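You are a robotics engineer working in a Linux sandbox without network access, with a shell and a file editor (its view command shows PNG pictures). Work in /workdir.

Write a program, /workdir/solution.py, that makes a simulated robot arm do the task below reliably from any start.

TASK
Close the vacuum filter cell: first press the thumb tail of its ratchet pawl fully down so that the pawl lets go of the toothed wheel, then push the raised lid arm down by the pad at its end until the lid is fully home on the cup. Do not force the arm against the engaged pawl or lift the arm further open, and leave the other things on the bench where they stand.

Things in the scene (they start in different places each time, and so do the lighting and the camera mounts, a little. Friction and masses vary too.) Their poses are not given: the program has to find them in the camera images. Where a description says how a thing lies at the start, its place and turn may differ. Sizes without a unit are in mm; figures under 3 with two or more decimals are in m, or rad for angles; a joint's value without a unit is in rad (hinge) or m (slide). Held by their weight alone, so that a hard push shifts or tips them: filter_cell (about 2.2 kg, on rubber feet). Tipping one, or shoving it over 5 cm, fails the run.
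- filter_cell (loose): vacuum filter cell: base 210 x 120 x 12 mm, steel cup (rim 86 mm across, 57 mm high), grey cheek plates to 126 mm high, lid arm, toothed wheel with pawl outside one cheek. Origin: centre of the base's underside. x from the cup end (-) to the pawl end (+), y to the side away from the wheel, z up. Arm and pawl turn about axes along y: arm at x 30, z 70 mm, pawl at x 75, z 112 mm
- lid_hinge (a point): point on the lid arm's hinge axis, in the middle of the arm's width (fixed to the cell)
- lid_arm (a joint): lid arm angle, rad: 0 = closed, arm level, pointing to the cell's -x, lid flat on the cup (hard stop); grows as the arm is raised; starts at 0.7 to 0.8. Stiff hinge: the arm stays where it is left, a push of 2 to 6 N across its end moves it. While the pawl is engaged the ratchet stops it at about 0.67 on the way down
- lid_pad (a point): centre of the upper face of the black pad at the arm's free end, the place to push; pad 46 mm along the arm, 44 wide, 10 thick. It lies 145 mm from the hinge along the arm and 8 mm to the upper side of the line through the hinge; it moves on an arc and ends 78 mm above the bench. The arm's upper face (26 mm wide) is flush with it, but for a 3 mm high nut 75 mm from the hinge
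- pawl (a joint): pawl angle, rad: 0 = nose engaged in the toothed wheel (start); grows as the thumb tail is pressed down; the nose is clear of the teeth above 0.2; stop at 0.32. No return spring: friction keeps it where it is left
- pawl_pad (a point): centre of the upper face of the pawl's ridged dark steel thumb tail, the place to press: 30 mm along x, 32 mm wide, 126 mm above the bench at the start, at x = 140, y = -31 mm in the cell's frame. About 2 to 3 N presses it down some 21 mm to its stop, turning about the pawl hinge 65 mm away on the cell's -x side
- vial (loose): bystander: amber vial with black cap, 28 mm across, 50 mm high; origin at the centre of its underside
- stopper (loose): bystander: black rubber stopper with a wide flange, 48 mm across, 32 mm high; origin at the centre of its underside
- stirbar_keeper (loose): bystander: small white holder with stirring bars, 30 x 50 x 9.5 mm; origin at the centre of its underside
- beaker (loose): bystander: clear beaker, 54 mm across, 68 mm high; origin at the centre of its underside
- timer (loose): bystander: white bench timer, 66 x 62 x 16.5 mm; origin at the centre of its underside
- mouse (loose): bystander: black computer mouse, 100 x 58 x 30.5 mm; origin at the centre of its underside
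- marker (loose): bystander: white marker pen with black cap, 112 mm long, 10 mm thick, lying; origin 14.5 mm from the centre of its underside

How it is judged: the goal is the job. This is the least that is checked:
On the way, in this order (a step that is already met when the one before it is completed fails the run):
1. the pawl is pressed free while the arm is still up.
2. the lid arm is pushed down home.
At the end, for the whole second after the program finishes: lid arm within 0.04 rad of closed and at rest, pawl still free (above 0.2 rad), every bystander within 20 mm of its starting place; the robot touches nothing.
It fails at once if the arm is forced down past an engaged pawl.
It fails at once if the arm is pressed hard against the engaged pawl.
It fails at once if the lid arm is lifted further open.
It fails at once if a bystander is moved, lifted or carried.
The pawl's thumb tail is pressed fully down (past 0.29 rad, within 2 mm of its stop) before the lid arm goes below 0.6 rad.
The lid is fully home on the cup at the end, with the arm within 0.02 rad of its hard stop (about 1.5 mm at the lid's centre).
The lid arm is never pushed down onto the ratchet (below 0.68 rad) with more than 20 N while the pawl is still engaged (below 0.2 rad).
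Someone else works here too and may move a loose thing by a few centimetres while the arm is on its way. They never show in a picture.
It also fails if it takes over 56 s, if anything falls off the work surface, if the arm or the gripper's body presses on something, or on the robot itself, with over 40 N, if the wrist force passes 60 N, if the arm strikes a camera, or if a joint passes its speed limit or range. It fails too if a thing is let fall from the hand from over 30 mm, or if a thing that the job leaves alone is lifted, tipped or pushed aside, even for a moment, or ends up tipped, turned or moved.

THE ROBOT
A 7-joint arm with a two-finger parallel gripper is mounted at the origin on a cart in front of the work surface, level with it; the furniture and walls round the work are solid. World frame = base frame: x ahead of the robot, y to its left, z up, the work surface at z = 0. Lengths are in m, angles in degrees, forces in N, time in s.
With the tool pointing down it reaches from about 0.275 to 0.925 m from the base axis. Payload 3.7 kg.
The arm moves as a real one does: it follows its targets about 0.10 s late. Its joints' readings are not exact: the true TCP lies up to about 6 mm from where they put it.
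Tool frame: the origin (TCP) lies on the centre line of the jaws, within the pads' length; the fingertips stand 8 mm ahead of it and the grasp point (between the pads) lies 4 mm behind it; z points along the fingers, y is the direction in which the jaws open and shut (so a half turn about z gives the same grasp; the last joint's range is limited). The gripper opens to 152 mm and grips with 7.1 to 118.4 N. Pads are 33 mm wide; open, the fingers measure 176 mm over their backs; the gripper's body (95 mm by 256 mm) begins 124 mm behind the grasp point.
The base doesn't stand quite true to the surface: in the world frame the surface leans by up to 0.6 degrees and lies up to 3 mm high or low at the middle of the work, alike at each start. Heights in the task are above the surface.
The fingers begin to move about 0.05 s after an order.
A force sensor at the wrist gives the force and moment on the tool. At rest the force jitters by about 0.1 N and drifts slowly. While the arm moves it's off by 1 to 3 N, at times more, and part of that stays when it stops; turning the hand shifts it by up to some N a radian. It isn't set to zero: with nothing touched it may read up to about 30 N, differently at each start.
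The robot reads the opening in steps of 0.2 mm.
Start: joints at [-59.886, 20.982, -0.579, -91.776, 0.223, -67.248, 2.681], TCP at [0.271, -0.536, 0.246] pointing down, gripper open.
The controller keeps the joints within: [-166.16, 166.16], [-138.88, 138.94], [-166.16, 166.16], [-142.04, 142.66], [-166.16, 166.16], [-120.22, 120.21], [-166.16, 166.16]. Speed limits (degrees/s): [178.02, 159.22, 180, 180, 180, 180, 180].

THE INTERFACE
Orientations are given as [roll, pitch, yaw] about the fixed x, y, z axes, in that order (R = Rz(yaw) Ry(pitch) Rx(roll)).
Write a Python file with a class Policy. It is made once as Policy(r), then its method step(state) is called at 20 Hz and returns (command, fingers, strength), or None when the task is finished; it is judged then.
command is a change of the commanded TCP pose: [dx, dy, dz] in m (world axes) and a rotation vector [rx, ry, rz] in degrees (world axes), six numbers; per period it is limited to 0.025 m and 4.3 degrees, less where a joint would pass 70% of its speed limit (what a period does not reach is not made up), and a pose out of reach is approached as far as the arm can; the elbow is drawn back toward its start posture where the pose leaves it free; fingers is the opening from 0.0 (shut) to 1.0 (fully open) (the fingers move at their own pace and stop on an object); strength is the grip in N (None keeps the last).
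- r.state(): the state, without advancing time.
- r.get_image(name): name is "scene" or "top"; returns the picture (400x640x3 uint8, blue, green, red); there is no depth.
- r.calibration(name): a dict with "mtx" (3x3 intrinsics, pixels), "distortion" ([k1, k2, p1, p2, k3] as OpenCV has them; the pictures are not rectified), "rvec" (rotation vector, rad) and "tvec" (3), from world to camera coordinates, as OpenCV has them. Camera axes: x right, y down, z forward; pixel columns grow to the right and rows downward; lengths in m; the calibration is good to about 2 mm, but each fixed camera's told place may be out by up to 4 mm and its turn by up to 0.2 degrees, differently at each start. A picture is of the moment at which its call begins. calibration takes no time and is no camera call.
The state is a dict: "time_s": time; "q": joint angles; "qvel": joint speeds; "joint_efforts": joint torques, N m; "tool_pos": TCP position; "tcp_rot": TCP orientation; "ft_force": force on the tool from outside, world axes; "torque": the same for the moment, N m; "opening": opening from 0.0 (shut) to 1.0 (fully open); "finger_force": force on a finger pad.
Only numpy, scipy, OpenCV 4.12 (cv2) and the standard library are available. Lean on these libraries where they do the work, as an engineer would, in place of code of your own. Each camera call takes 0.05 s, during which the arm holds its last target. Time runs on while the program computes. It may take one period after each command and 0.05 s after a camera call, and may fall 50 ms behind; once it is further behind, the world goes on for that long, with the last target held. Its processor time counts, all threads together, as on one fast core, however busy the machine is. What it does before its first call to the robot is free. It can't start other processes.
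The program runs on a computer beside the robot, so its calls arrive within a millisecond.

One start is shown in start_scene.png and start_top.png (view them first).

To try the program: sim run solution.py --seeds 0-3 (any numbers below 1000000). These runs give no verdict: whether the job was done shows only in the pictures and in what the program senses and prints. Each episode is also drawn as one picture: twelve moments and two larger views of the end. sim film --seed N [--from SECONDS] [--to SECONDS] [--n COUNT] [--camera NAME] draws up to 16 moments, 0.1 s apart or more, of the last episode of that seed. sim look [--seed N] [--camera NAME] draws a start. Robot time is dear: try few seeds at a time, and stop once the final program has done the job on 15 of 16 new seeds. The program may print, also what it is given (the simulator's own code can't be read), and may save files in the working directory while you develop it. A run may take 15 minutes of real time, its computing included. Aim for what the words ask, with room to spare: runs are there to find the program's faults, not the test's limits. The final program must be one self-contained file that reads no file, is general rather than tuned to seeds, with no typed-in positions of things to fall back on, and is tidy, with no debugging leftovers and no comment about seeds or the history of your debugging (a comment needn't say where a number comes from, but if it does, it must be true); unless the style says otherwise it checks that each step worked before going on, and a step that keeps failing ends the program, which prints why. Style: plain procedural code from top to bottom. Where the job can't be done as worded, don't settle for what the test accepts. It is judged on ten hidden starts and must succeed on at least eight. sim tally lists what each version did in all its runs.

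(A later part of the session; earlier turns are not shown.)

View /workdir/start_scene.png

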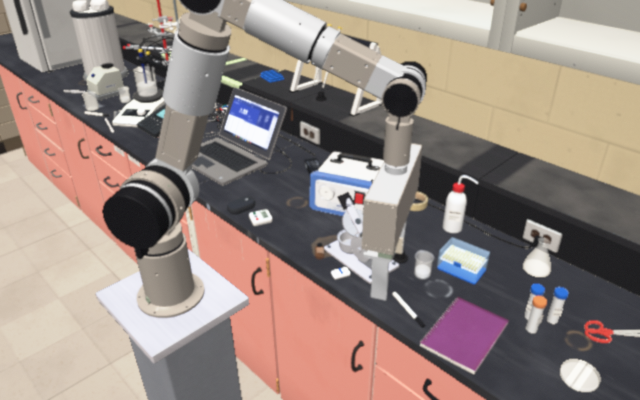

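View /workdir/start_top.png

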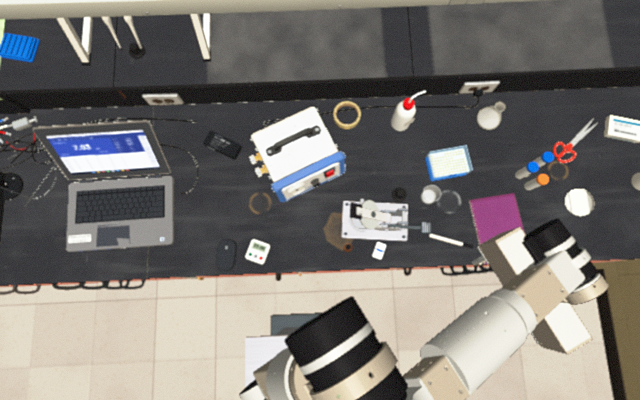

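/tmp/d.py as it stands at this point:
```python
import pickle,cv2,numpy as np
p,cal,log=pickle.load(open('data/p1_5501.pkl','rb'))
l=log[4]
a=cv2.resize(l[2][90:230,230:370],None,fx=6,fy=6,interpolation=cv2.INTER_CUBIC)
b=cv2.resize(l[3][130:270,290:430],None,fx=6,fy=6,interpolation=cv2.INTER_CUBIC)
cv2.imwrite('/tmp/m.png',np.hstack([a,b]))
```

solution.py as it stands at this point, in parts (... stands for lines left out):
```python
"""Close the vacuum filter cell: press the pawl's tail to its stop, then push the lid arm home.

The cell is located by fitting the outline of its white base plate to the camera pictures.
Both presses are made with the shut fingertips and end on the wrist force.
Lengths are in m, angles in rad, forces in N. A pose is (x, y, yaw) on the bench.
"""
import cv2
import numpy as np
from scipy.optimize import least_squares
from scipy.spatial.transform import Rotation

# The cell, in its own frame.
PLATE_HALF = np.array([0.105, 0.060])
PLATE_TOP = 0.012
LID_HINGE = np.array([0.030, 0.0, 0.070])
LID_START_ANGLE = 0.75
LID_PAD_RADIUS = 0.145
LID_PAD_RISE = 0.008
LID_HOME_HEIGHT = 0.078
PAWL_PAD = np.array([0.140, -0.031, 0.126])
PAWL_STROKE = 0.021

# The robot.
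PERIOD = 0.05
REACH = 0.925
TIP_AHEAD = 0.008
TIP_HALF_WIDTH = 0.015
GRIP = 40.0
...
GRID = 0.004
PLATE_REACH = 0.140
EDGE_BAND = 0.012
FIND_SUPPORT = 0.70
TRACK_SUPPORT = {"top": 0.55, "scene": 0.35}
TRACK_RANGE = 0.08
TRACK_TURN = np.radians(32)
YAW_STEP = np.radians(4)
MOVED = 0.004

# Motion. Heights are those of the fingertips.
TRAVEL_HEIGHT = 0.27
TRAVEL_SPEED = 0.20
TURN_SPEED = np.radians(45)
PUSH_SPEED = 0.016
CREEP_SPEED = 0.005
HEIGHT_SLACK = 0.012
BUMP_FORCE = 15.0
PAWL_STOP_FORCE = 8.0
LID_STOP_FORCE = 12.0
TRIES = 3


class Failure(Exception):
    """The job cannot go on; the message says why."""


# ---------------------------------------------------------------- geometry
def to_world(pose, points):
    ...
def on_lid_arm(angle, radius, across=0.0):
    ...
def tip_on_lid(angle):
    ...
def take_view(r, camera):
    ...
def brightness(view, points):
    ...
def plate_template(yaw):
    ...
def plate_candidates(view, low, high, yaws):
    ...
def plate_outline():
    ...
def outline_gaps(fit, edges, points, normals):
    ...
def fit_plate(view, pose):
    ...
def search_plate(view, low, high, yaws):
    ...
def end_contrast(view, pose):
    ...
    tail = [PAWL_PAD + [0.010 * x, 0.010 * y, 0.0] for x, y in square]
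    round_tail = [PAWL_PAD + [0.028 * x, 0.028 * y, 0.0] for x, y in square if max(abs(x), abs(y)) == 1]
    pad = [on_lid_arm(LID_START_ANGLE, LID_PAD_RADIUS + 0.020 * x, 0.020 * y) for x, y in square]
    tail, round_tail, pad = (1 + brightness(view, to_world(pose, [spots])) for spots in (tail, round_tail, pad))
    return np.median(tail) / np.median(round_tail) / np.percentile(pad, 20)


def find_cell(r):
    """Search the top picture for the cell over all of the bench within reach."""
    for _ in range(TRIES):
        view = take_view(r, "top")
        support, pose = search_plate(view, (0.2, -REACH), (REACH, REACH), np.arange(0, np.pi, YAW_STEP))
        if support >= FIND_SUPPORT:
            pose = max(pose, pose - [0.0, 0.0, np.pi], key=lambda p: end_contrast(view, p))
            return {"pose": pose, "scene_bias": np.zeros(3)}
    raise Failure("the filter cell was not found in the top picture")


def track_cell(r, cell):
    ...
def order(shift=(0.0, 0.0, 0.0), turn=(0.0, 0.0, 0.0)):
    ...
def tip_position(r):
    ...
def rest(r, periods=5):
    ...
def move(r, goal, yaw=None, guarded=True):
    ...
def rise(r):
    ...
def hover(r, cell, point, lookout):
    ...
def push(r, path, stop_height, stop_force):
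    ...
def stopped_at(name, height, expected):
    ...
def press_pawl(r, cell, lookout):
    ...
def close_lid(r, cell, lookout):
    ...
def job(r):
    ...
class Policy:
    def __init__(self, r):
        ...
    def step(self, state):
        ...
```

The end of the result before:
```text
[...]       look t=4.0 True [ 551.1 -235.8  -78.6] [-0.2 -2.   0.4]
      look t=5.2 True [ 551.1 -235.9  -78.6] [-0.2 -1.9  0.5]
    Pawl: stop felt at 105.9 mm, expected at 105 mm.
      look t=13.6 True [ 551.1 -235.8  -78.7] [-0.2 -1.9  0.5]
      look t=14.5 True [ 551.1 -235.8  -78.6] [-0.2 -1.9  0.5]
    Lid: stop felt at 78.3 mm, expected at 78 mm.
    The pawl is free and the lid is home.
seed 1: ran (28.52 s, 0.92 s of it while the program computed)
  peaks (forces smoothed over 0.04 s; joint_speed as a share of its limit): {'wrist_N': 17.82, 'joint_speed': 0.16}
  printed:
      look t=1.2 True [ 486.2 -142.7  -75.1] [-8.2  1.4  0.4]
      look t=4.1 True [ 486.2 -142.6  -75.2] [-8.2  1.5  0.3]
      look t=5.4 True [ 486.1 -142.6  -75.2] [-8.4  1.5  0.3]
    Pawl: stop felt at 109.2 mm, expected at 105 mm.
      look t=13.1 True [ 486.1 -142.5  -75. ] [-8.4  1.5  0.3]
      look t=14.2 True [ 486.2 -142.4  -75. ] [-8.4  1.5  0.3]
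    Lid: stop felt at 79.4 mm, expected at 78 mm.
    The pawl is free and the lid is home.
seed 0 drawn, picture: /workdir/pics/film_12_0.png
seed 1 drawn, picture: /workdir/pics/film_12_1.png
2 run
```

```bash
cd /workdir; python3 -c "import matplotlib" ; cat > /tmp/h.py <<'E'
import pickle,sys,numpy as np,cv2
rows=[]
for f in sys.argv[1:]:
    S=np.array(pickle.load(open(f,'rb'))['s']);im=np.full((330,1600,3),255,'u1')
    F=S[:,4:7]-S[15,4:7]
    for v in range(-5,25,5):
        cv2.line(im,(0,260-v*12),(1600,260-v*12),(220,220,220));cv2.putText(im,str(v),(0,260-v*12),0,.4,(0,0,0))
    for t in range(0,40,2):cv2.putText(im,str(t),(t*45,325),0,.4,(0,0,0))
    for y,c in ((F[:,0],(0,0,255)),(F[:,1],(0,160,0)),(F[:,2],(255,0,0)),((S[:,3]-.008)*60,(0,0,0))):
        cv2.polylines(im,[np.c_[S[:,0]*45,260-y*12].astype('i4')],False,c,1,cv2.LINE_AA)
    cv2.putText(im,f,(50,15),0,.5,(0,0,0));rows.append(im)
cv2.imwrite('/tmp/m.png',np.vstack(rows))
E
python3 /tmp/h.py data/r_*; sim film --seed 1 --from 6 --to 28 --n 12 --camera scene
```

View /tmp/m.png

View /workdir/pics/film_12_1.png

```text
picture: /workdir/pics/part_0_1.png
Traceback (most recent call last):
  File "<string>", line 1, in <module>
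    import matplotlib
ModuleNotFoundError: No module named 'matplotlib'
```

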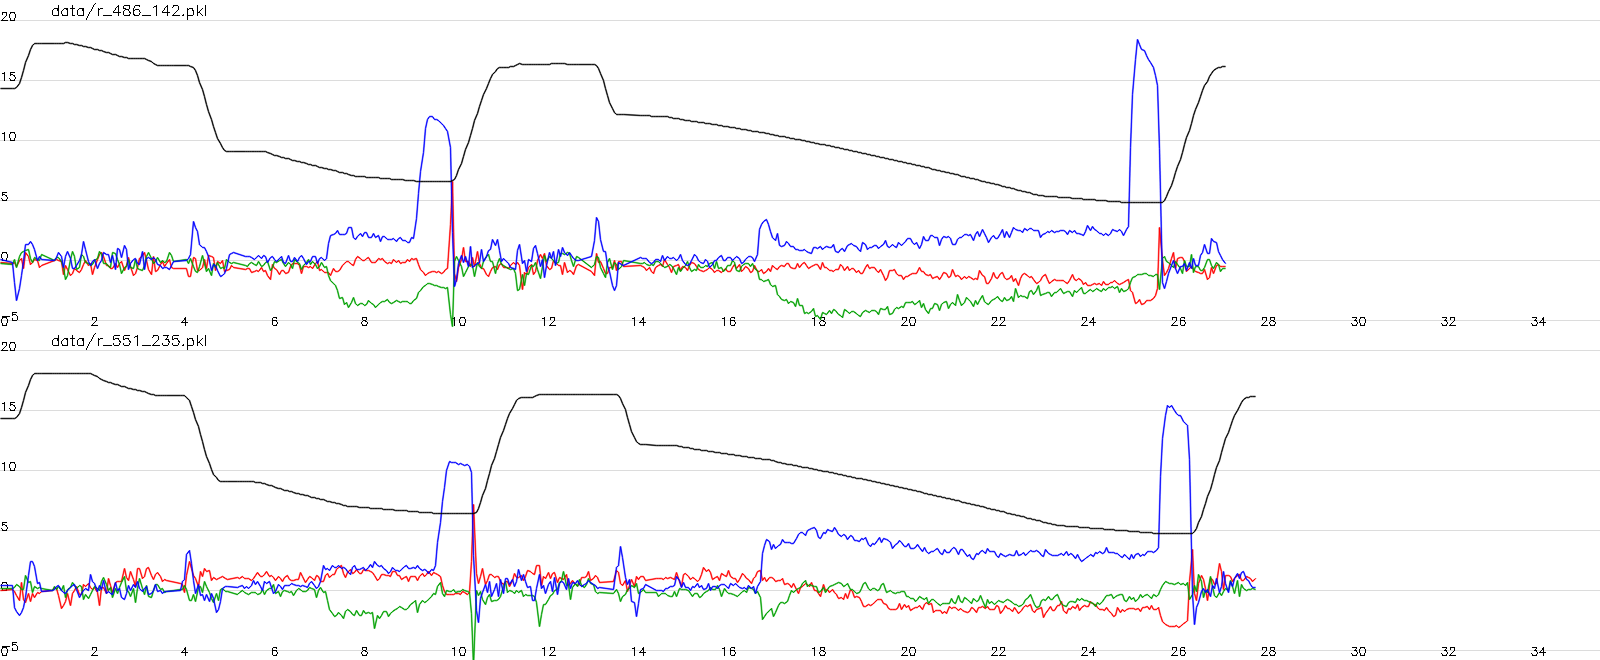

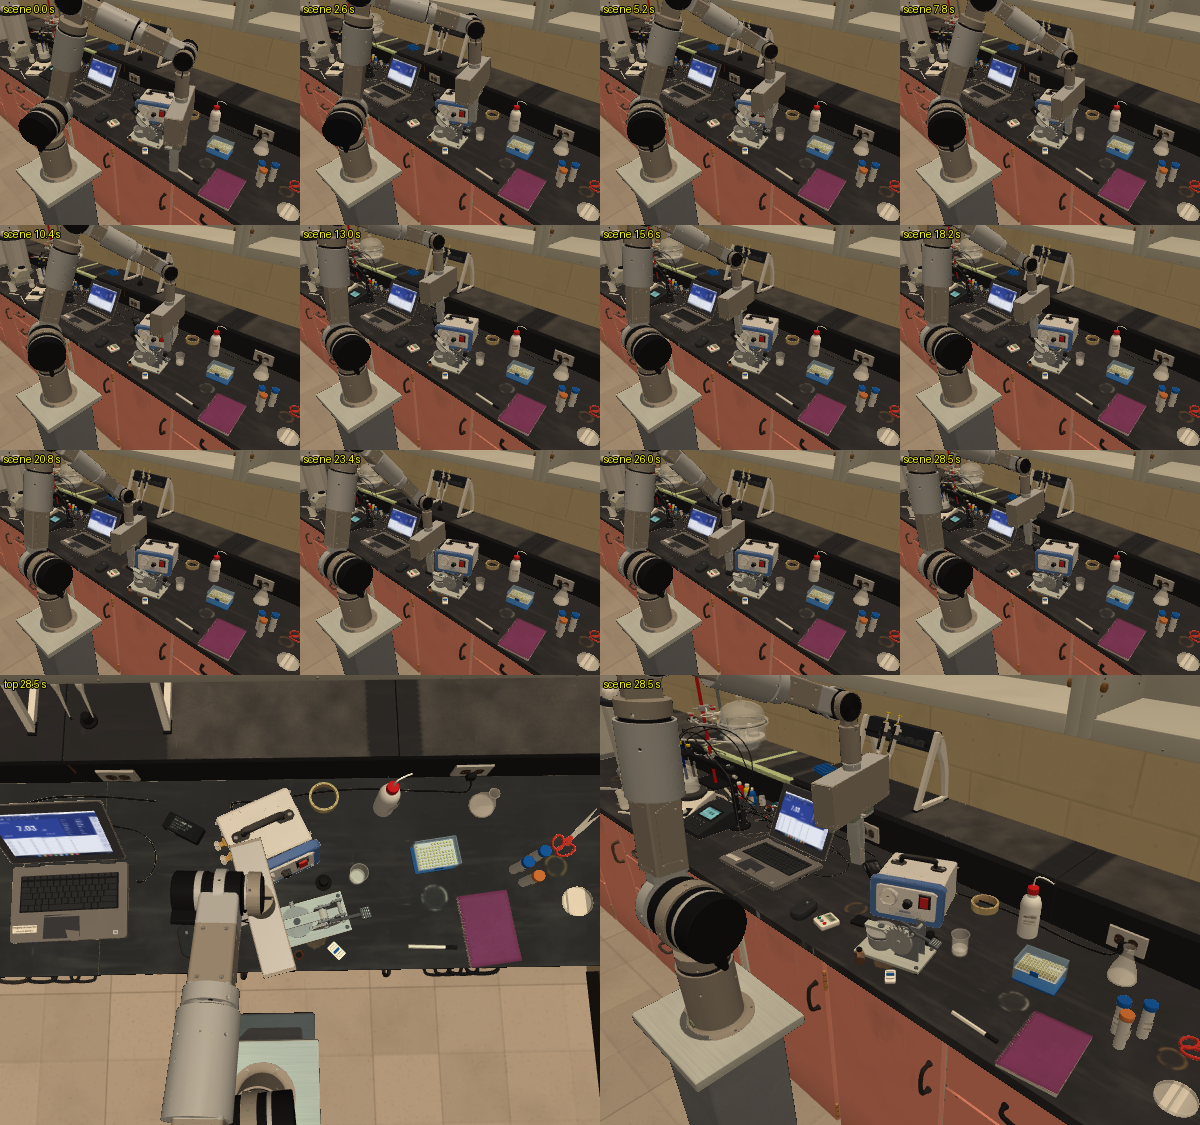

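```bash
cd /workdir; python3 - <<'E'
s=open('solution.py').read()
a=s.index('def hover');
s=s[:a]+'''def still_at(cell, point, place):
    """Whether a point of the cell is still at its earlier place in the world."""
    return np.linalg.norm(to_world(cell["pose"], point) - place) < MOVED


def hover(r, cell, point, lookout):
    """Bring the fingertips to a point in the cell's frame, following the cell if it is moved."""
    for _ in range(TRIES + 1):
        goal = to_world(cell["pose"], point)
        yield from rise(r)
        for stage in (np.r_[goal[:2], TRAVEL_HEIGHT], goal):
            yield from move(r, stage, cell["pose"][2])
            if not track_cell(r, cell):
                print("The cell is hidden; drawing back to look.")
                yield from rise(r)
                yield from move(r, lookout)
                cell.update(find_cell(r, cell["pose"]))
                track_cell(r, cell)
                break
            if not still_at(cell, point, goal):
                print("The cell has moved; following it.")
                break
        else:
            return
    raise Failure("the filter cell could not be kept in sight in one place")


def push(r, path, stop_heights):
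    """Follow a falling path until a hard stop is felt, creeping where one may be met.

    A stop is a force against the motion that is large, has come on suddenly and holds at rest.
    Returns its height, or None if the path ended or the hand jammed first.
    """
    free = yield from rest(r)
    lengths = np.r_[0.0, np.cumsum(np.linalg.norm(np.diff(path, axis=0), axis=1))]
    recent = deque([0.0], maxlen=12)
    target, done = path[0], 0.0
    while done < lengths[-1]:
        near_stop = min(abs(target[2] - height) for height in stop_heights) < HEIGHT_SLACK
        done += PERIOD * (CREEP_SPEED if near_stop or target[2] < min(stop_heights) else PUSH_SPEED)
        shift = np.array([np.interp(done, lengths, column) for column in path.T]) - target
        target = target + shift
        yield order(shift)
        backward = -shift / np.linalg.norm(shift)
        force = r.state()["ft_force"] - free
        limit = max(STOP_FORCE, np.median(recent) + STOP_FORCE_STEP)
        if force @ backward > limit:
            force = (yield from rest(r, 6)) - free
            if force @ backward > limit:
                return tip_position(r)[2]
        if np.linalg.norm(force) > JAM_FORCE:
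            return None
        recent.append(force @ backward)
    return None


def press(r, cell, lookout, name, path, stop_heights):
    """Push along a path in the cell's frame and lift off again.

    Returns whether the push ended at the last of stop_heights, on a cell that stayed in place.
    """
    yield from hover(r, cell, path[0], lookout)
    world_path = to_world(cell["pose"], path)
    height = yield from push(r, world_path, stop_heights)
    for _ in range(6):
        yield order([0.0, 0.0, PUSH_SPEED * PERIOD])
    yield from rise(r)
    if height is None:
        print(f"{name}: no stop was felt.")
        return False
    print(f"{name}: stop felt at {1000 * height:.1f} mm, expected at {1000 * stop_heights[-1]:.0f} mm.")
    if track_cell(r, cell) and not still_at(cell, path[0], world_path[0]):
        print(f"{name}: the cell moved during the push.")
        return False
    return abs(height - stop_heights[-1]) < HEIGHT_SLACK


# ---------------------------------------------------------------- the job

def press_pawl(r, cell, lookout):
    """Press the thumb tail straight down to its stop."""
    stop_height = PAWL_PAD[2] - PAWL_STROKE
    # The tail slopes away from its hinge as it sinks, so the tip bears with its hinge-side edge.
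    above = PAWL_PAD + [TIP_HALF_WIDTH / 2, 0.0, 0.020]
    below = np.r_[above[:2], stop_height - HEIGHT_SLACK - 0.005]
    for _ in range(TRIES):
        if (yield from press(r, cell, lookout, "Pawl", np.array([above, below]), [stop_height])):
            return
    raise Failure("the pawl could not be pressed to its stop")


def close_lid(r, cell, lookout):
    """Push the pad along its arc, from above any start to past home. Returns whether it got home."""
    arc = np.array([tip_on_lid(angle) for angle in np.linspace(0.98, -0.12, 56)])
    stop_heights = [tip_on_lid(LID_RATCHET_ANGLE)[2], tip_on_lid(0.0)[2]]
    return (yield from press(r, cell, lookout, "Lid", arc, stop_heights))


def job(r):
    """The whole task, as a stream of commands."""
    try:
        cell = find_cell(r)
        lookout = np.r_[tip_position(r)[:2], TRAVEL_HEIGHT + 0.03]
        yield from move(r, lookout)
        track_cell(r, cell)
        for _ in range(LID_TRIES):
            yield from press_pawl(r, cell, lookout)
            if (yield from close_lid(r, cell, lookout)):
                print("The pawl is free and the lid is home.")
                return
        raise Failure("the lid could not be pushed home")
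    except Failure as reason:
        print(f"Giving up: {reason}.")
        yield from rise(r)


class Policy:
    def __init__(self, r):
        self.commands = job(r)

    def step(self, state):
        return next(self.commands, None)
'''
s=s.replace('import cv2\n','from collections import deque\n\nimport cv2\n')
s=s.replace('LID_HOME_HEIGHT = 0.078\n','').replace('LID_START_ANGLE = 0.75\n','LID_START_ANGLE = 0.75\nLID_RATCHET_ANGLE = 0.67\n')
s=s.replace('PAWL_STOP_FORCE = 8.0\nLID_STOP_FORCE = 12.0\nTRIES = 3\n','STOP_FORCE = 10.0\nSTOP_FORCE_STEP = 5.0\nJAM_FORCE = 22.0\nTRIES = 3\nLID_TRIES = 2\n')
s=s.replace('MOVED = 0.004','MOVED = 0.005')
s=s.replace('''def find_cell(r):
    """Search the top picture for the cell over all of the bench within reach."""''','''def find_cell(r, earlier=None):
    """Search the top picture for the cell over all of the bench within reach.

    The plate looks the same after a half turn; an earlier pose or the parts on it tell the ends apart.
    """''')
s=s.replace('''            pose = max(pose, pose - [0.0, 0.0, np.pi], key=lambda p: end_contrast(view, p))
''','''            both = (pose, pose - [0.0, 0.0, np.pi])
            if earlier is None:
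                pose = max(both, key=lambda p: end_contrast(view, p))
            else:
                pose = max(both, key=lambda p: np.cos(p[2] - earlier[2]))
''')
open('solution.py','w').write(s)
E
rm data/r_*; cat solution.py /tmp/hook.py > dev.py; sim run dev.py --seeds 4-9; python3 /tmp/h.py data/r_*
```

View /tmp/m.png

```text
seed 4: ran (33.25 s, 1.1 s of it while the program computed)
  peaks (forces smoothed over 0.04 s; joint_speed as a share of its limit): {'wrist_N': 15.5, 'joint_speed': 0.22}
  printed:
      look t=1.1 True [ 497.6 -193.4  -89.6] [-0.   3.  -0.2]
      look t=3.6 True [ 497.6 -193.3  -89.7] [-0.3  3.3 -0.2]
      look t=5.0 True [ 497.5 -193.4  -89.7] [-0.4  3.1 -0.1]
    Pawl: stop felt at 108.0 mm, expected at 105 mm.
      look t=11.2 True [ 497.5 -193.3  -89.8] [-0.4  3.3 -0.2]
      look t=13.0 True [ 497.6 -193.3  -89.7] [-0.4  3.3 -0.2]
      look t=14.1 True [ 497.5 -193.3  -89.6] [-0.4  3.3 -0.2]
    Lid: stop felt at 78.8 mm, expected at 78 mm.
      look t=31.9 True [ 497.4 -193.7  -89.6] [-0.5  2.8 -0. ]
    The pawl is free and the lid is home.
seed 5: ran (33.72 s, 1.17 s of it while the program computed)
  peaks (forces smoothed over 0.04 s; joint_speed as a share of its limit): {'wrist_N': 16.5, 'joint_speed': 0.16}
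  printed:
      look t=1.2 True [ 496.4 -223.3  -71.7] [ 1.8 -2.1 -0.4]
      look t=3.9 True [ 496.4 -223.1  -71.8] [ 1.3 -2.1 -0.5]
      look t=5.2 True [ 496.4 -223.   -71.8] [ 1.3 -2.  -0.4]
    Pawl: stop felt at 106.6 mm, expected at 105 mm.
      look t=11.7 True [ 496.4 -223.   -71.8] [ 1.3 -1.9 -0.4]
      look t=13.6 True [ 496.4 -223.   -71.8] [ 1.3 -1.9 -0.4]
      look t=14.6 True [ 496.3 -223.   -71.8] [ 1.3 -1.9 -0.4]
    Lid: stop felt at 79.2 mm, expected at 78 mm.
      look t=32.4 True [ 496.3 -223.   -71.7] [ 1.3 -1.9 -0.4]
    The pawl is free and the lid is home.
seed 6: ran (34.48 s, 1.02 s of it while the program computed)
  peaks (forces smoothed over 0.04 s; joint_speed as a share of its limit): {'wrist_N': 13.73, 'joint_speed': 0.15}
  printed:
      look t=1.1 True [ 558.9 -210.5  -68.3] [ -4.7 -12.3   0.1]
      look t=4.3 True [ 558.8 -210.1  -68.2] [ -7.7 -10.6   0.1]
      look t=5.7 True [ 558.8 -210.   -68.2] [ -7.8 -10.7   0.1]
    Pawl: stop felt at 105.4 mm, expected at 105 mm.
      look t=12.4 True [ 558.8 -210.   -68.2] [ -7.7 -10.6  -0.1]
      look t=14.2 True [ 558.7 -210.   -68.2] [ -7.7 -10.6  -0.1]
      look t=15.2 True [ 558.8 -210.   -68.3] [ -7.7 -10.6  -0.1]
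    Lid: stop felt at 78.5 mm, expected at 78 mm.
      look t=33.2 True [ 558.9 -211.   -68.1] [ -7.5 -11.6   0. ]
    The pawl is free and the lid is home.
seed 7: ran (34.11 s, 1.16 s of it while the program computed)
  peaks (forces smoothed over 0.04 s; joint_speed as a share of its limit): {'wrist_N': 14.6, 'joint_speed': 0.15}
  printed:
      look t=1.1 True [ 534.  -259.8  -74.8] [-2.2 -0.2  0.5]
      look t=3.9 True [ 533.9 -259.7  -74.8] [-2.2 -0.   0.5]
      look t=5.2 True [ 534.  -259.7  -74.8] [-2.2 -0.   0.5]
    Pawl: stop felt at 105.8 mm, expected at 105 mm.
      look t=11.9 True [ 534.  -259.6  -74.8] [-2.2  0.   0.4]
      look t=13.7 True [ 534.1 -259.6  -74.9] [-2.2  0.   0.4]
      look t=14.8 True [ 534.1 -259.6  -75. ] [-2.2  0.   0.4]
    Lid: stop felt at 78.6 mm, expected at 78 mm.
      look t=32.8 True [ 533.9 -259.7  -75. ] [-2.2  0.   0.4]
    The pawl is free and the lid is home.
seed 8: ran (34.61 s, 1.46 s of it while the program computed)
  peaks (forces smoothed over 0.04 s; joint_speed as a share of its limit): {'wrist_N': 15.0, 'joint_speed': 0.15}
  printed:
      look t=1.2 True [ 534.5 -230.4  -74.7] [-4.8  0.2 -0.1]
      look t=4.0 True [ 534.5 -230.2  -74.7] [-5.1  0.6 -0. ]
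      look t=5.4 True [ 534.5 -230.2  -74.7] [-5.1  0.4 -0. ]
    Pawl: stop felt at 105.1 mm, expected at 105 mm.
      look t=12.3 True [ 534.5 -230.1  -74.6] [-5.1  0.6  0. ]
      look t=14.2 True [ 534.5 -230.1  -74.5] [-5.1  0.6  0. ]
      look t=15.3 True [ 534.5 -230.1  -74.5] [-5.1  0.6  0. ]
    Lid: stop felt at 78.6 mm, expected at 78 mm.
      look t=33.3 True [ 534.3 -230.8  -74.4] [-5.4 -0.1  0.2]
    The pawl is free and the lid is home.
seed 9: ran (33.78 s, 1.03 s of it while the program computed)
  peaks (forces smoothed over 0.04 s; joint_speed as a share of its limit): {'wrist_N': 17.0, 'joint_speed': 0.16}
  printed:
      look t=1.1 True [ 491.5 -272.5  -52.5] [ 2.7 -6.5  0.1]
      look t=3.9 True [ 491.6 -272.4  -52.4] [ 2.7 -6.5  0.1]
      look t=5.2 True [ 491.3 -272.4  -52.5] [ 2.5 -6.5  0. ]
    Pawl: stop felt at 105.2 mm, expected at 105 mm.
      look t=12.0 True [ 491.5 -272.4  -52.6] [ 2.5 -6.5  0. ]
      look t=13.8 True [ 491.4 -272.4  -52.6] [ 2.5 -6.5  0. ]
      look t=14.9 True [ 491.4 -272.4  -52.6] [ 2.5 -6.5  0. ]
    Lid: stop felt at 79.7 mm, expected at 78 mm.
      look t=32.5 True [ 491.4 -272.4  -52.6] [ 2.5 -6.5  0. ]
    The pawl is free and the lid is home.
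seed 4 drawn, picture: /workdir/pics/film_18_4.png
seed 5 drawn, picture: /workdir/pics/film_18_5.png
seed 6 drawn, picture: /workdir/pics/film_18_6.png
seed 7 drawn, picture: /workdir/pics/film_18_7.png
seed 8 drawn, picture: /workdir/pics/film_18_8.png
seed 9 drawn, picture: /workdir/pics/film_18_9.png
6 run
```

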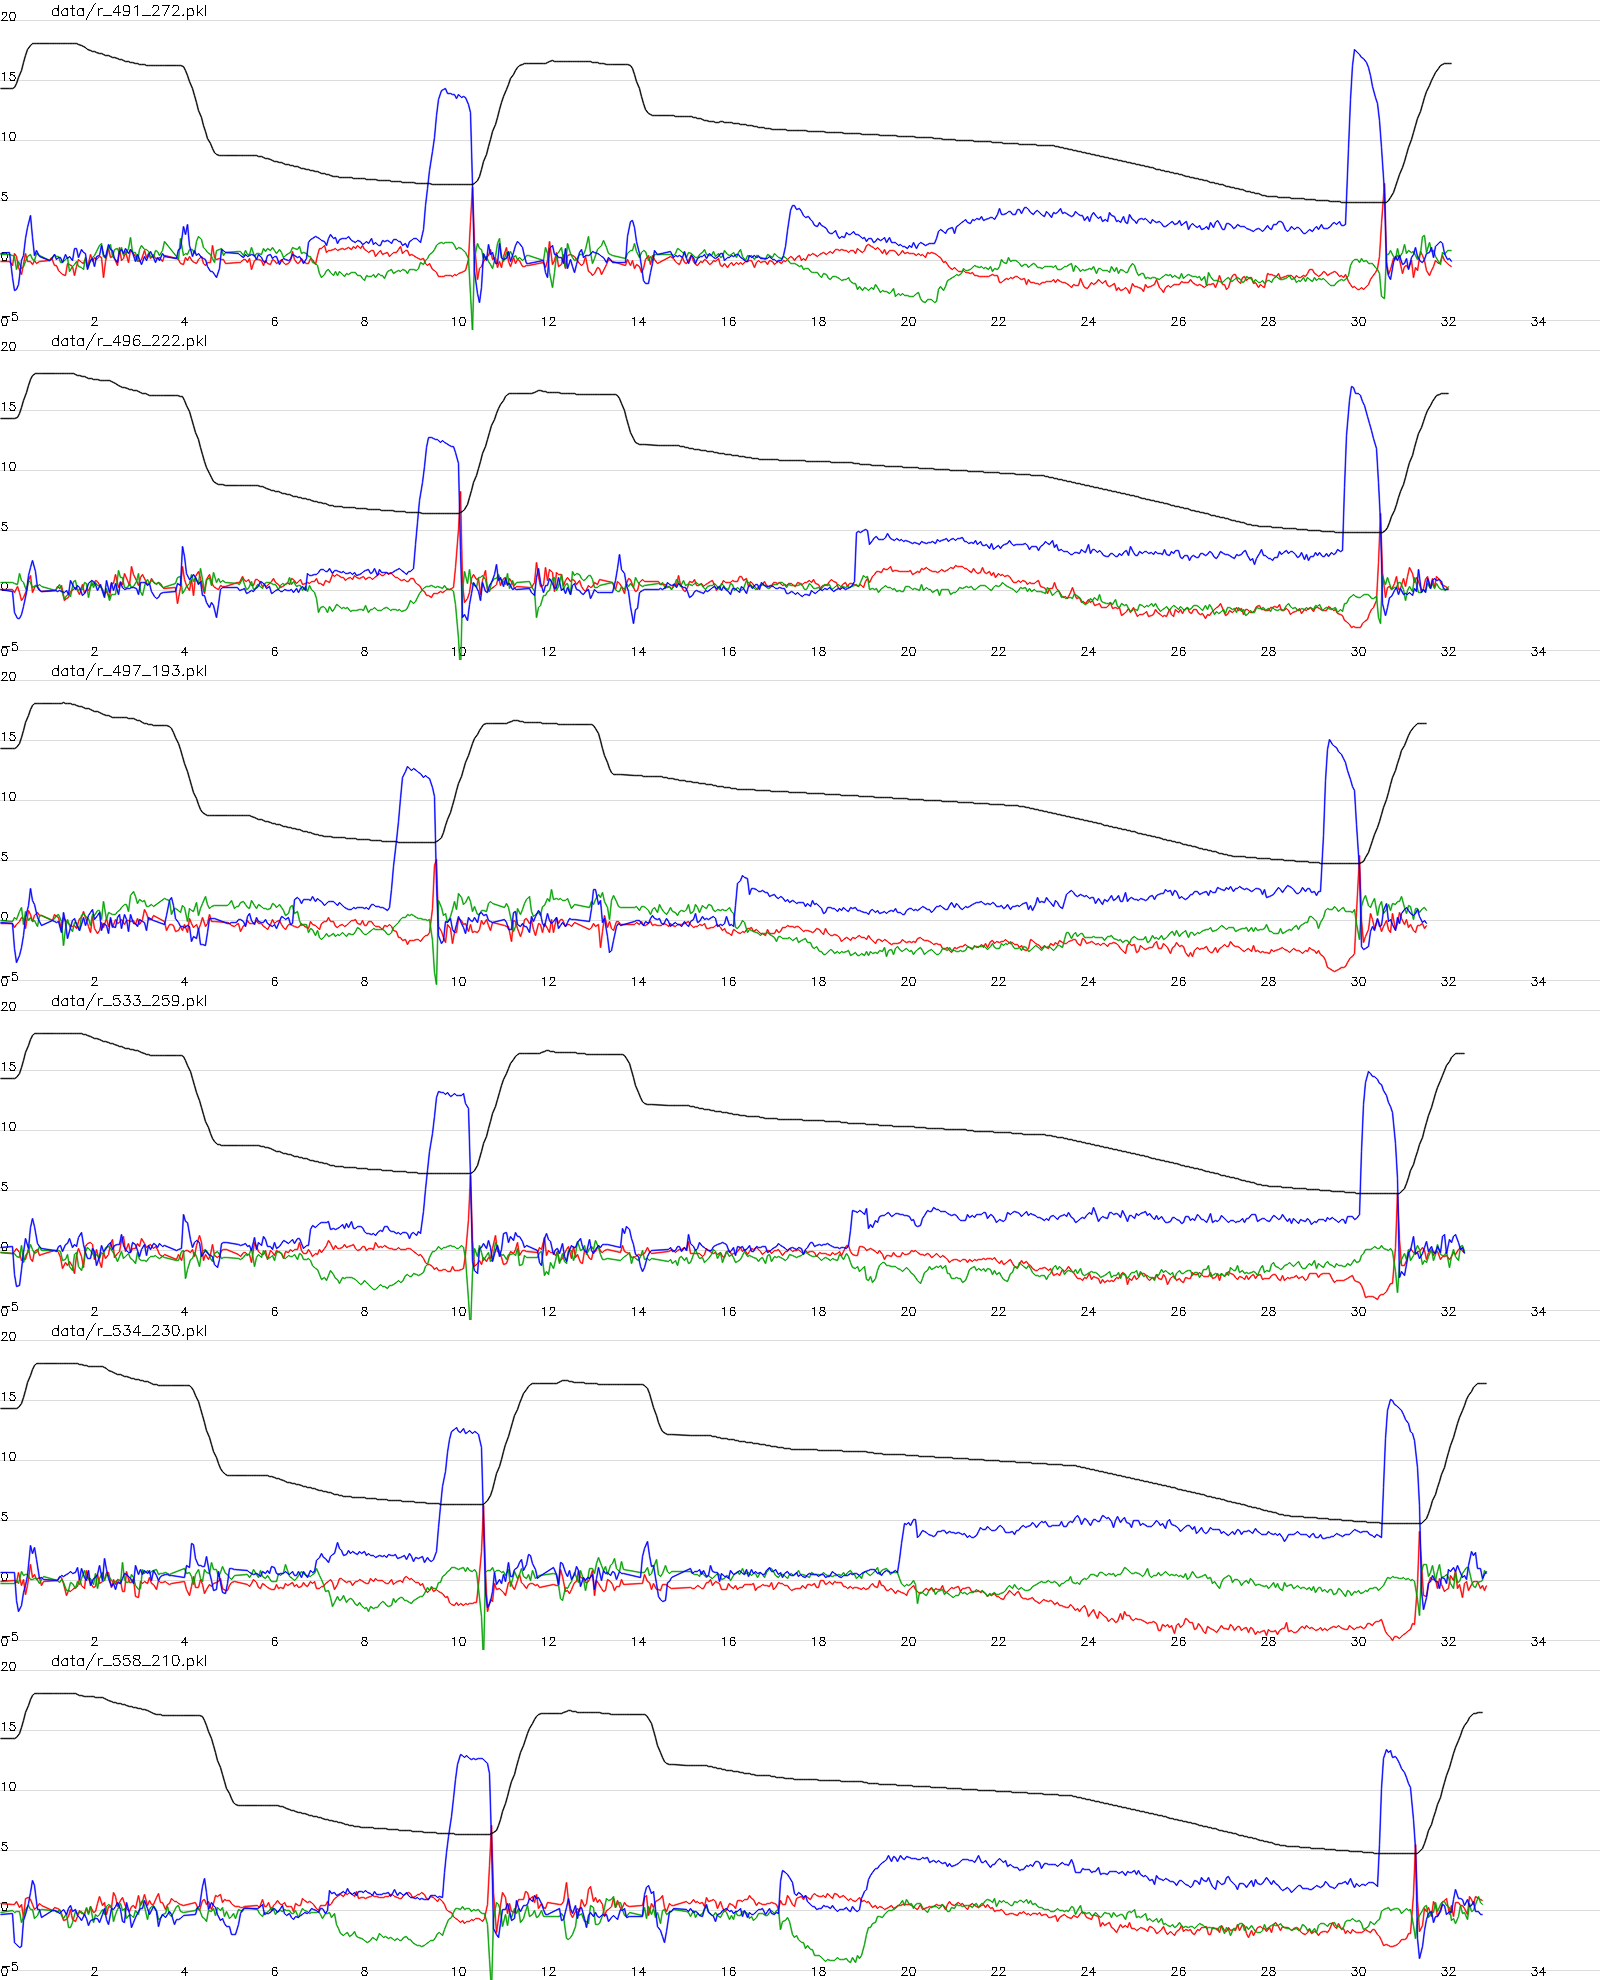

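```bash
cd /workdir; cat > /tmp/i.py <<'E'
import sys;sys.path.insert(0,'/workdir')
from solution import *
import pickle
rows=[]
for f in sys.argv[1:]:
    L=pickle.load(open(f,'rb'));sc=[l for l in L['looks'] if l[1]=='scene'];cal=sc[0][3];p=L['pose']
    pr=lambda P:cv2.projectPoints(to_world(p,P),cal['rvec'],cal['tvec'],cal['mtx'],cal['distortion'])[0].reshape(-1,2)
    c=pr([[0.02,0,0.07]])[0].astype(int);x0,y0=c[0]-60,c[1]-40
    cut=lambda g:cv2.cvtColor(cv2.resize(g[y0:y0+80,x0:x0+120],None,fx=4,fy=4,interpolation=cv2.INTER_CUBIC),cv2.COLOR_GRAY2BGR)
    d=cv2.absdiff(sc[1][2],sc[-1][2])
    big=cv2.cvtColor(cv2.resize(np.clip(d[c[1]-80:c[1]+80,c[0]-150:c[0]+90].astype(int)*3,0,255).astype('u1'),None,fx=2,fy=2),cv2.COLOR_GRAY2BGR)
    rows.append(np.hstack([cut(sc[2][2]),cut(sc[4][2]),cut(sc[-1][2]),big]))
cv2.imwrite('/tmp/m.png',np.vstack(rows))
E
python3 /tmp/i.py data/r_*
```

View /tmp/m.png

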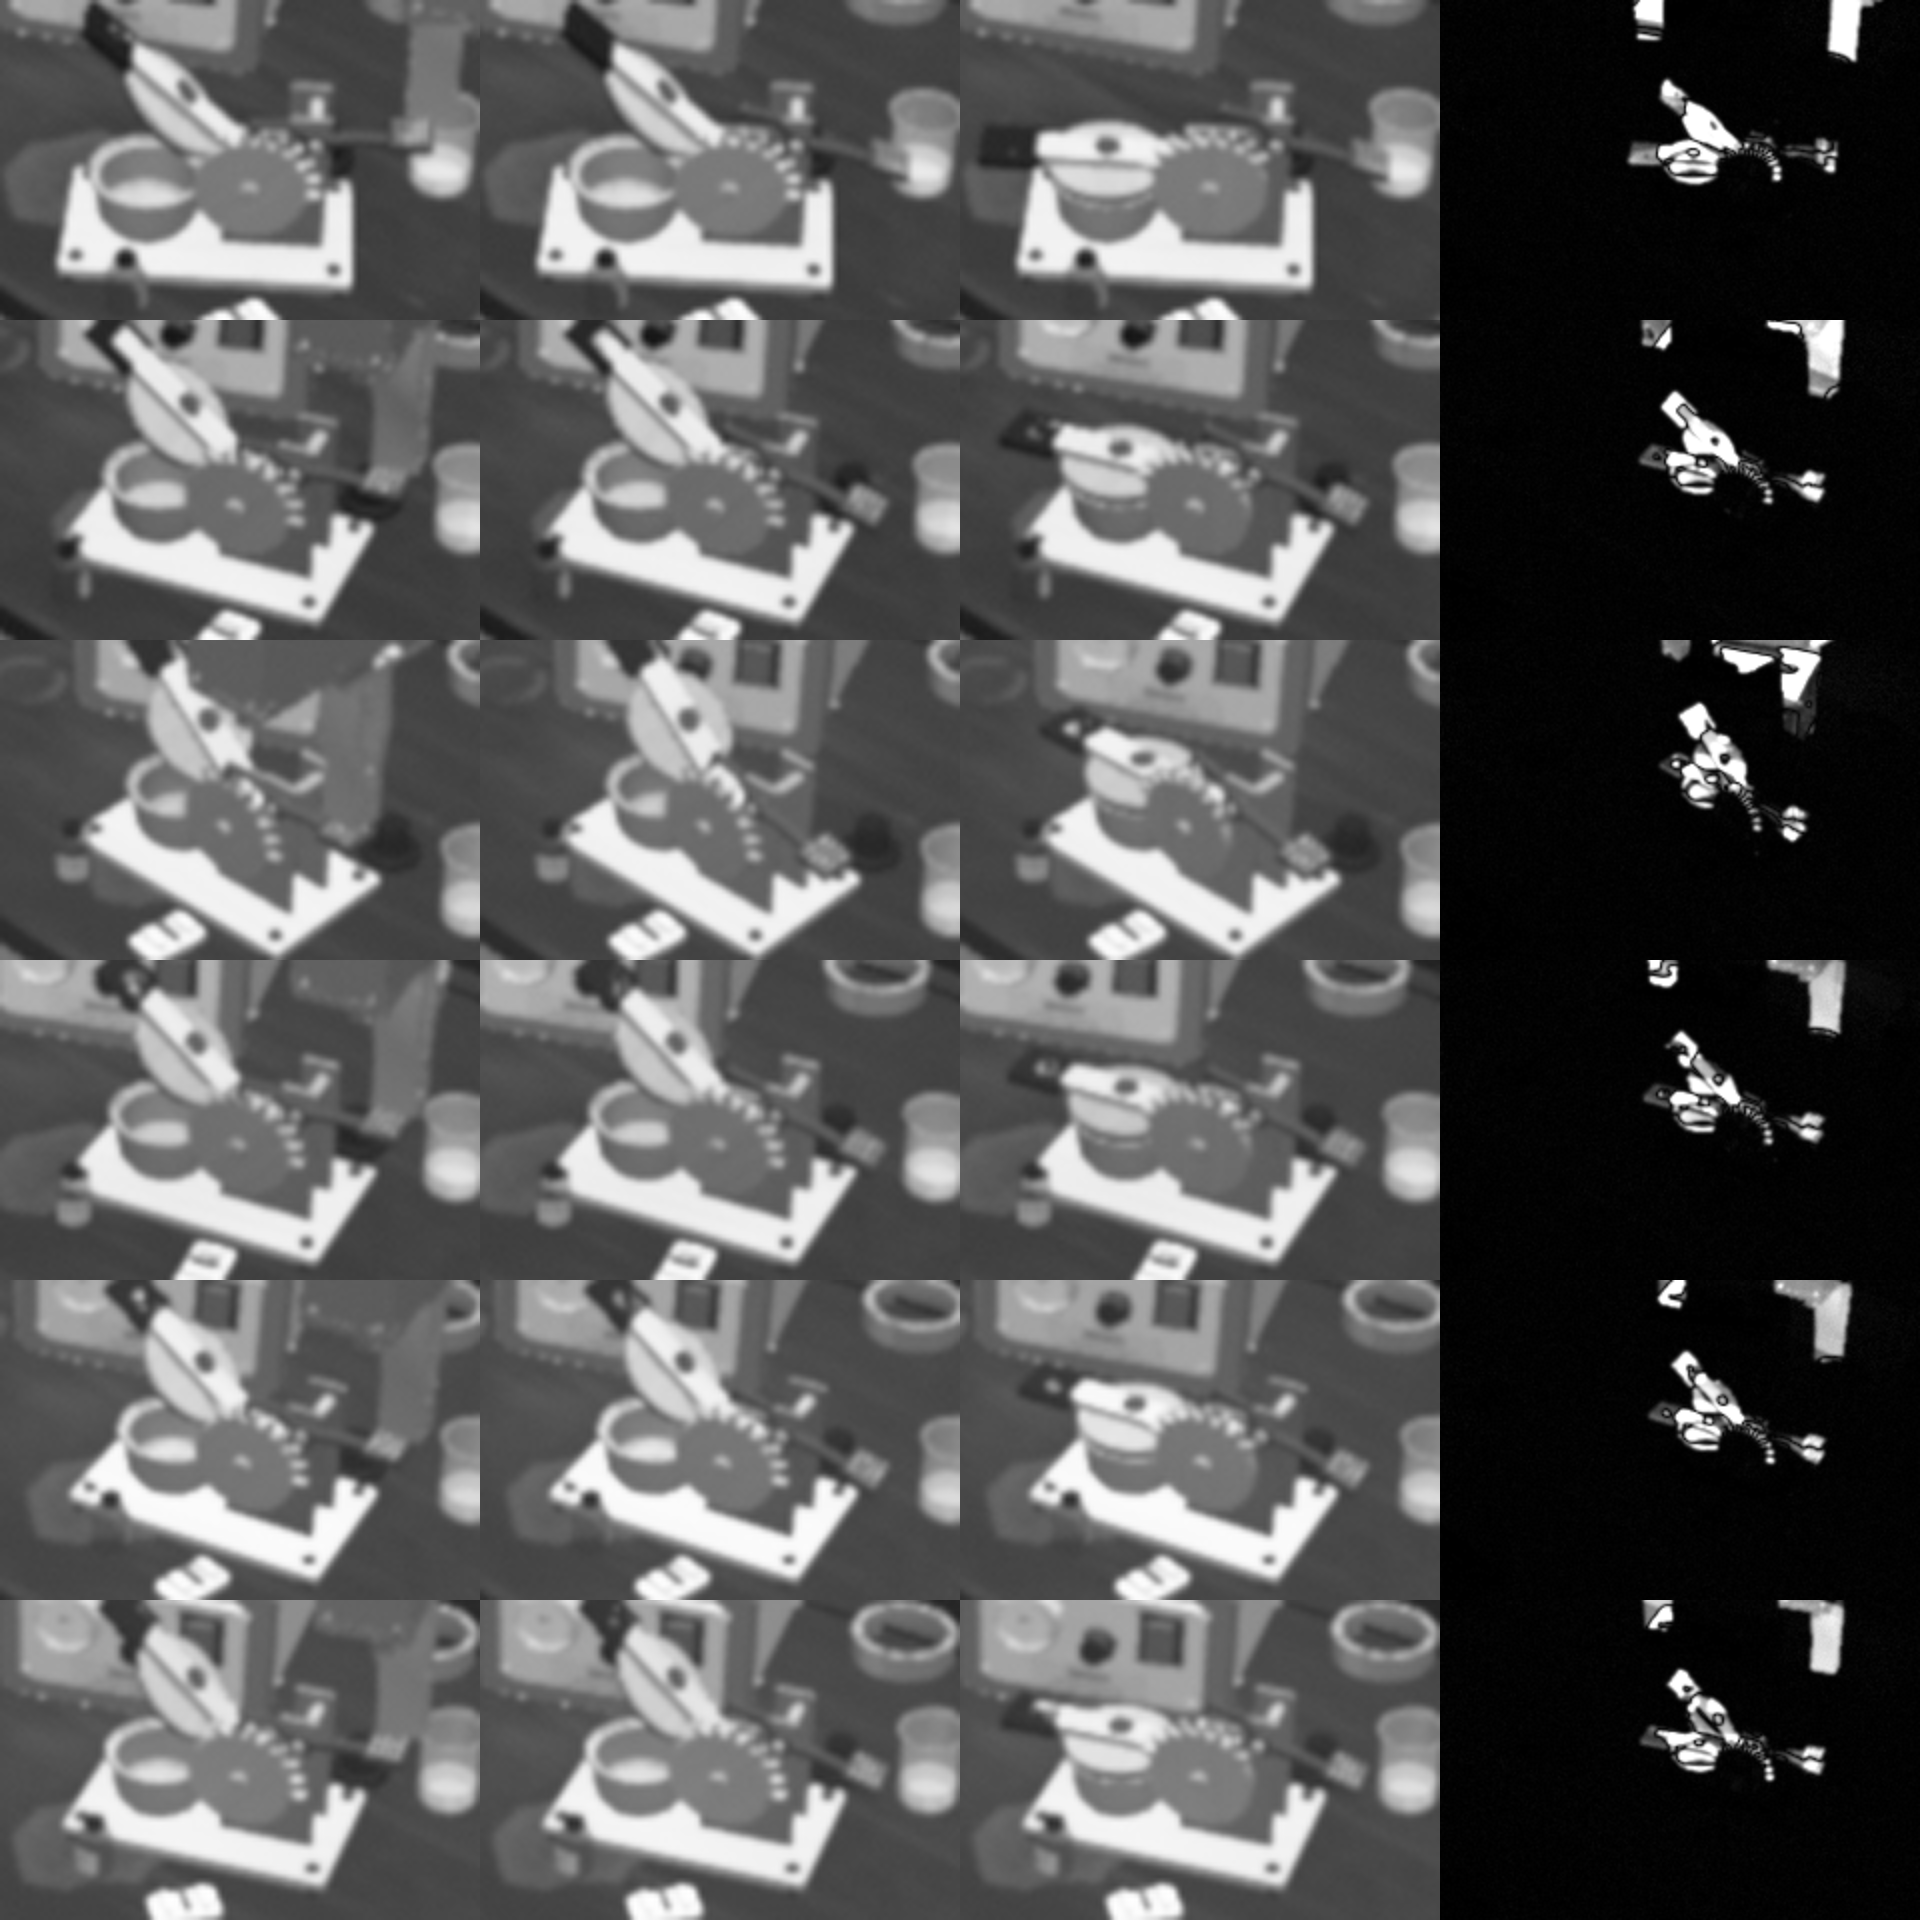

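```bash
cd /workdir; rm data/r_*; cat solution.py /tmp/hook.py > devA.py; cat >> devA.py <<'E'
_hover = hover; _t2 = track_cell; N = {'h': 0, 'hide': 0}
def track_cell(r, cell):
    if N['hide']:
        N['hide'] = 0
        return False
    return _t2(r, cell)
def hover(r, cell, point, lookout):
    N['h'] += 1
    if N['h'] == 1: cell['pose'] = cell['pose'] + [0.03, -0.03, 0.2]
    if N['h'] == 3: N['hide'] = 1
    yield from _hover(r, cell, point, lookout)
    if N['h'] == 1:
        cell['pose'] = cell['pose'] + [-0.045, 0, 0]
        yield from move(r, to_world(cell['pose'], point))
E
cat solution.py /tmp/hook.py > devB.py; cat >> devB.py <<'E'
_pp = press_pawl; N = {'p': 0}
def press_pawl(r, cell, lookout):
    N['p'] += 1
    if N['p'] > 1: yield from _pp(r, cell, lookout)
E
sim run devA.py --seeds 10; sim run devB.py --seeds 11; python3 /tmp/h.py data/r_*
```

View /tmp/m.png

```text
seed 10: stopped at 56.00 s: out of time (56.0 s, 1.85 s of it while the program computed)
  peaks (forces smoothed over 0.04 s; joint_speed as a share of its limit): {'wrist_N': 15.85, 'joint_speed': 0.15}
  printed:
      look t=1.1 True [ 536.2 -178.8  -80.5] [-5.4 -3.9  0.3]
      look t=4.3 True [ 536.1 -178.5  -80.4] [-5.6 -3.6  0.1]
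    The cell has moved; following it.
      look t=5.3 True [ 536.1 -178.6  -80.4] [-5.5 -3.7  0. ]
      look t=6.7 True [ 536.1 -178.6  -80.4] [-5.5 -3.8 -0. ]
    Pawl: no stop was felt.
      look t=17.9 True [ 536.1 -178.7  -80.4] [-5.6 -3.9  0.1]
    The cell has moved; following it.
      look t=18.8 True [ 536.  -178.6  -80.4] [-5.5 -3.8  0. ]
      look t=20.1 True [ 536.1 -178.6  -80.5] [-5.4 -3.7 -0.1]
    Pawl: stop felt at 106.8 mm, expected at 105 mm.
      look t=27.2 True [ 536.1 -178.6  -80.4] [-5.5 -3.7  0.1]
    The cell is hidden; drawing back to look.
      look t=33.0 True [ 536.1 -178.7  -80.5] [-5.4 -3.8  0.1]
      look t=37.0 True [ 536.1 -178.7  -80.5] [-5.4 -3.8  0.1]
      look t=38.0 True [ 536.  -178.8  -80.5] [-5.4 -3.8  0.1]
    Lid: stop felt at 78.5 mm, expected at 78 mm.
seed 10 drawn, picture: /workdir/pics/film_19_10.png
1 run
seed 11: ran (52.27 s, 1.72 s of it while the program computed)
  peaks (forces smoothed over 0.04 s; joint_speed as a share of its limit): {'wrist_N': 22.38, 'joint_speed': 0.2}
  printed:
      look t=1.1 True [ 529.4 -216.   -91.2] [-0.3 -0.4 -0.3]
      look t=4.9 True [ 529.9 -215.7  -91.4] [-0.3 -0.4 -0.3]
      look t=5.8 True [ 529.9 -215.7  -91.4] [-0.3 -0.4 -0.3]
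    Lid: no stop was felt.
      look t=15.8 True [ 529.2 -215.4  -91.4] [-0.9 -0.3 -0.4]
      look t=17.2 True [ 529.2 -215.3  -91.3] [-0.9 -0.1 -0.2]
    Pawl: stop felt at 120.0 mm, expected at 105 mm.
      look t=21.7 True [ 529.2 -215.5  -91.4] [-0.9 -0.2 -0.3]
      look t=22.5 True [ 529.2 -215.5  -91.4] [-0.8 -0.2 -0.2]
      look t=23.9 True [ 529.2 -215.5  -91.3] [-0.8 -0.2 -0.2]
    Pawl: stop felt at 106.9 mm, expected at 105 mm.
      look t=30.1 True [ 529.2 -215.5  -91.3] [-1.1 -0.4 -0.3]
      look t=32.0 True [ 529.1 -215.4  -91.4] [-1.1 -0.4 -0.3]
      look t=33.0 True [ 529.2 -215.6  -91.3] [-1.1 -0.4 -0.3]
    Lid: stop felt at 78.2 mm, expected at 78 mm.
      look t=51.0 True [ 529.1 -216.8  -91. ] [-1.3 -1.8  0. ]
    The pawl is free and the lid is home.
seed 11 drawn, picture: /workdir/pics/film_20_11.png
1 run
```

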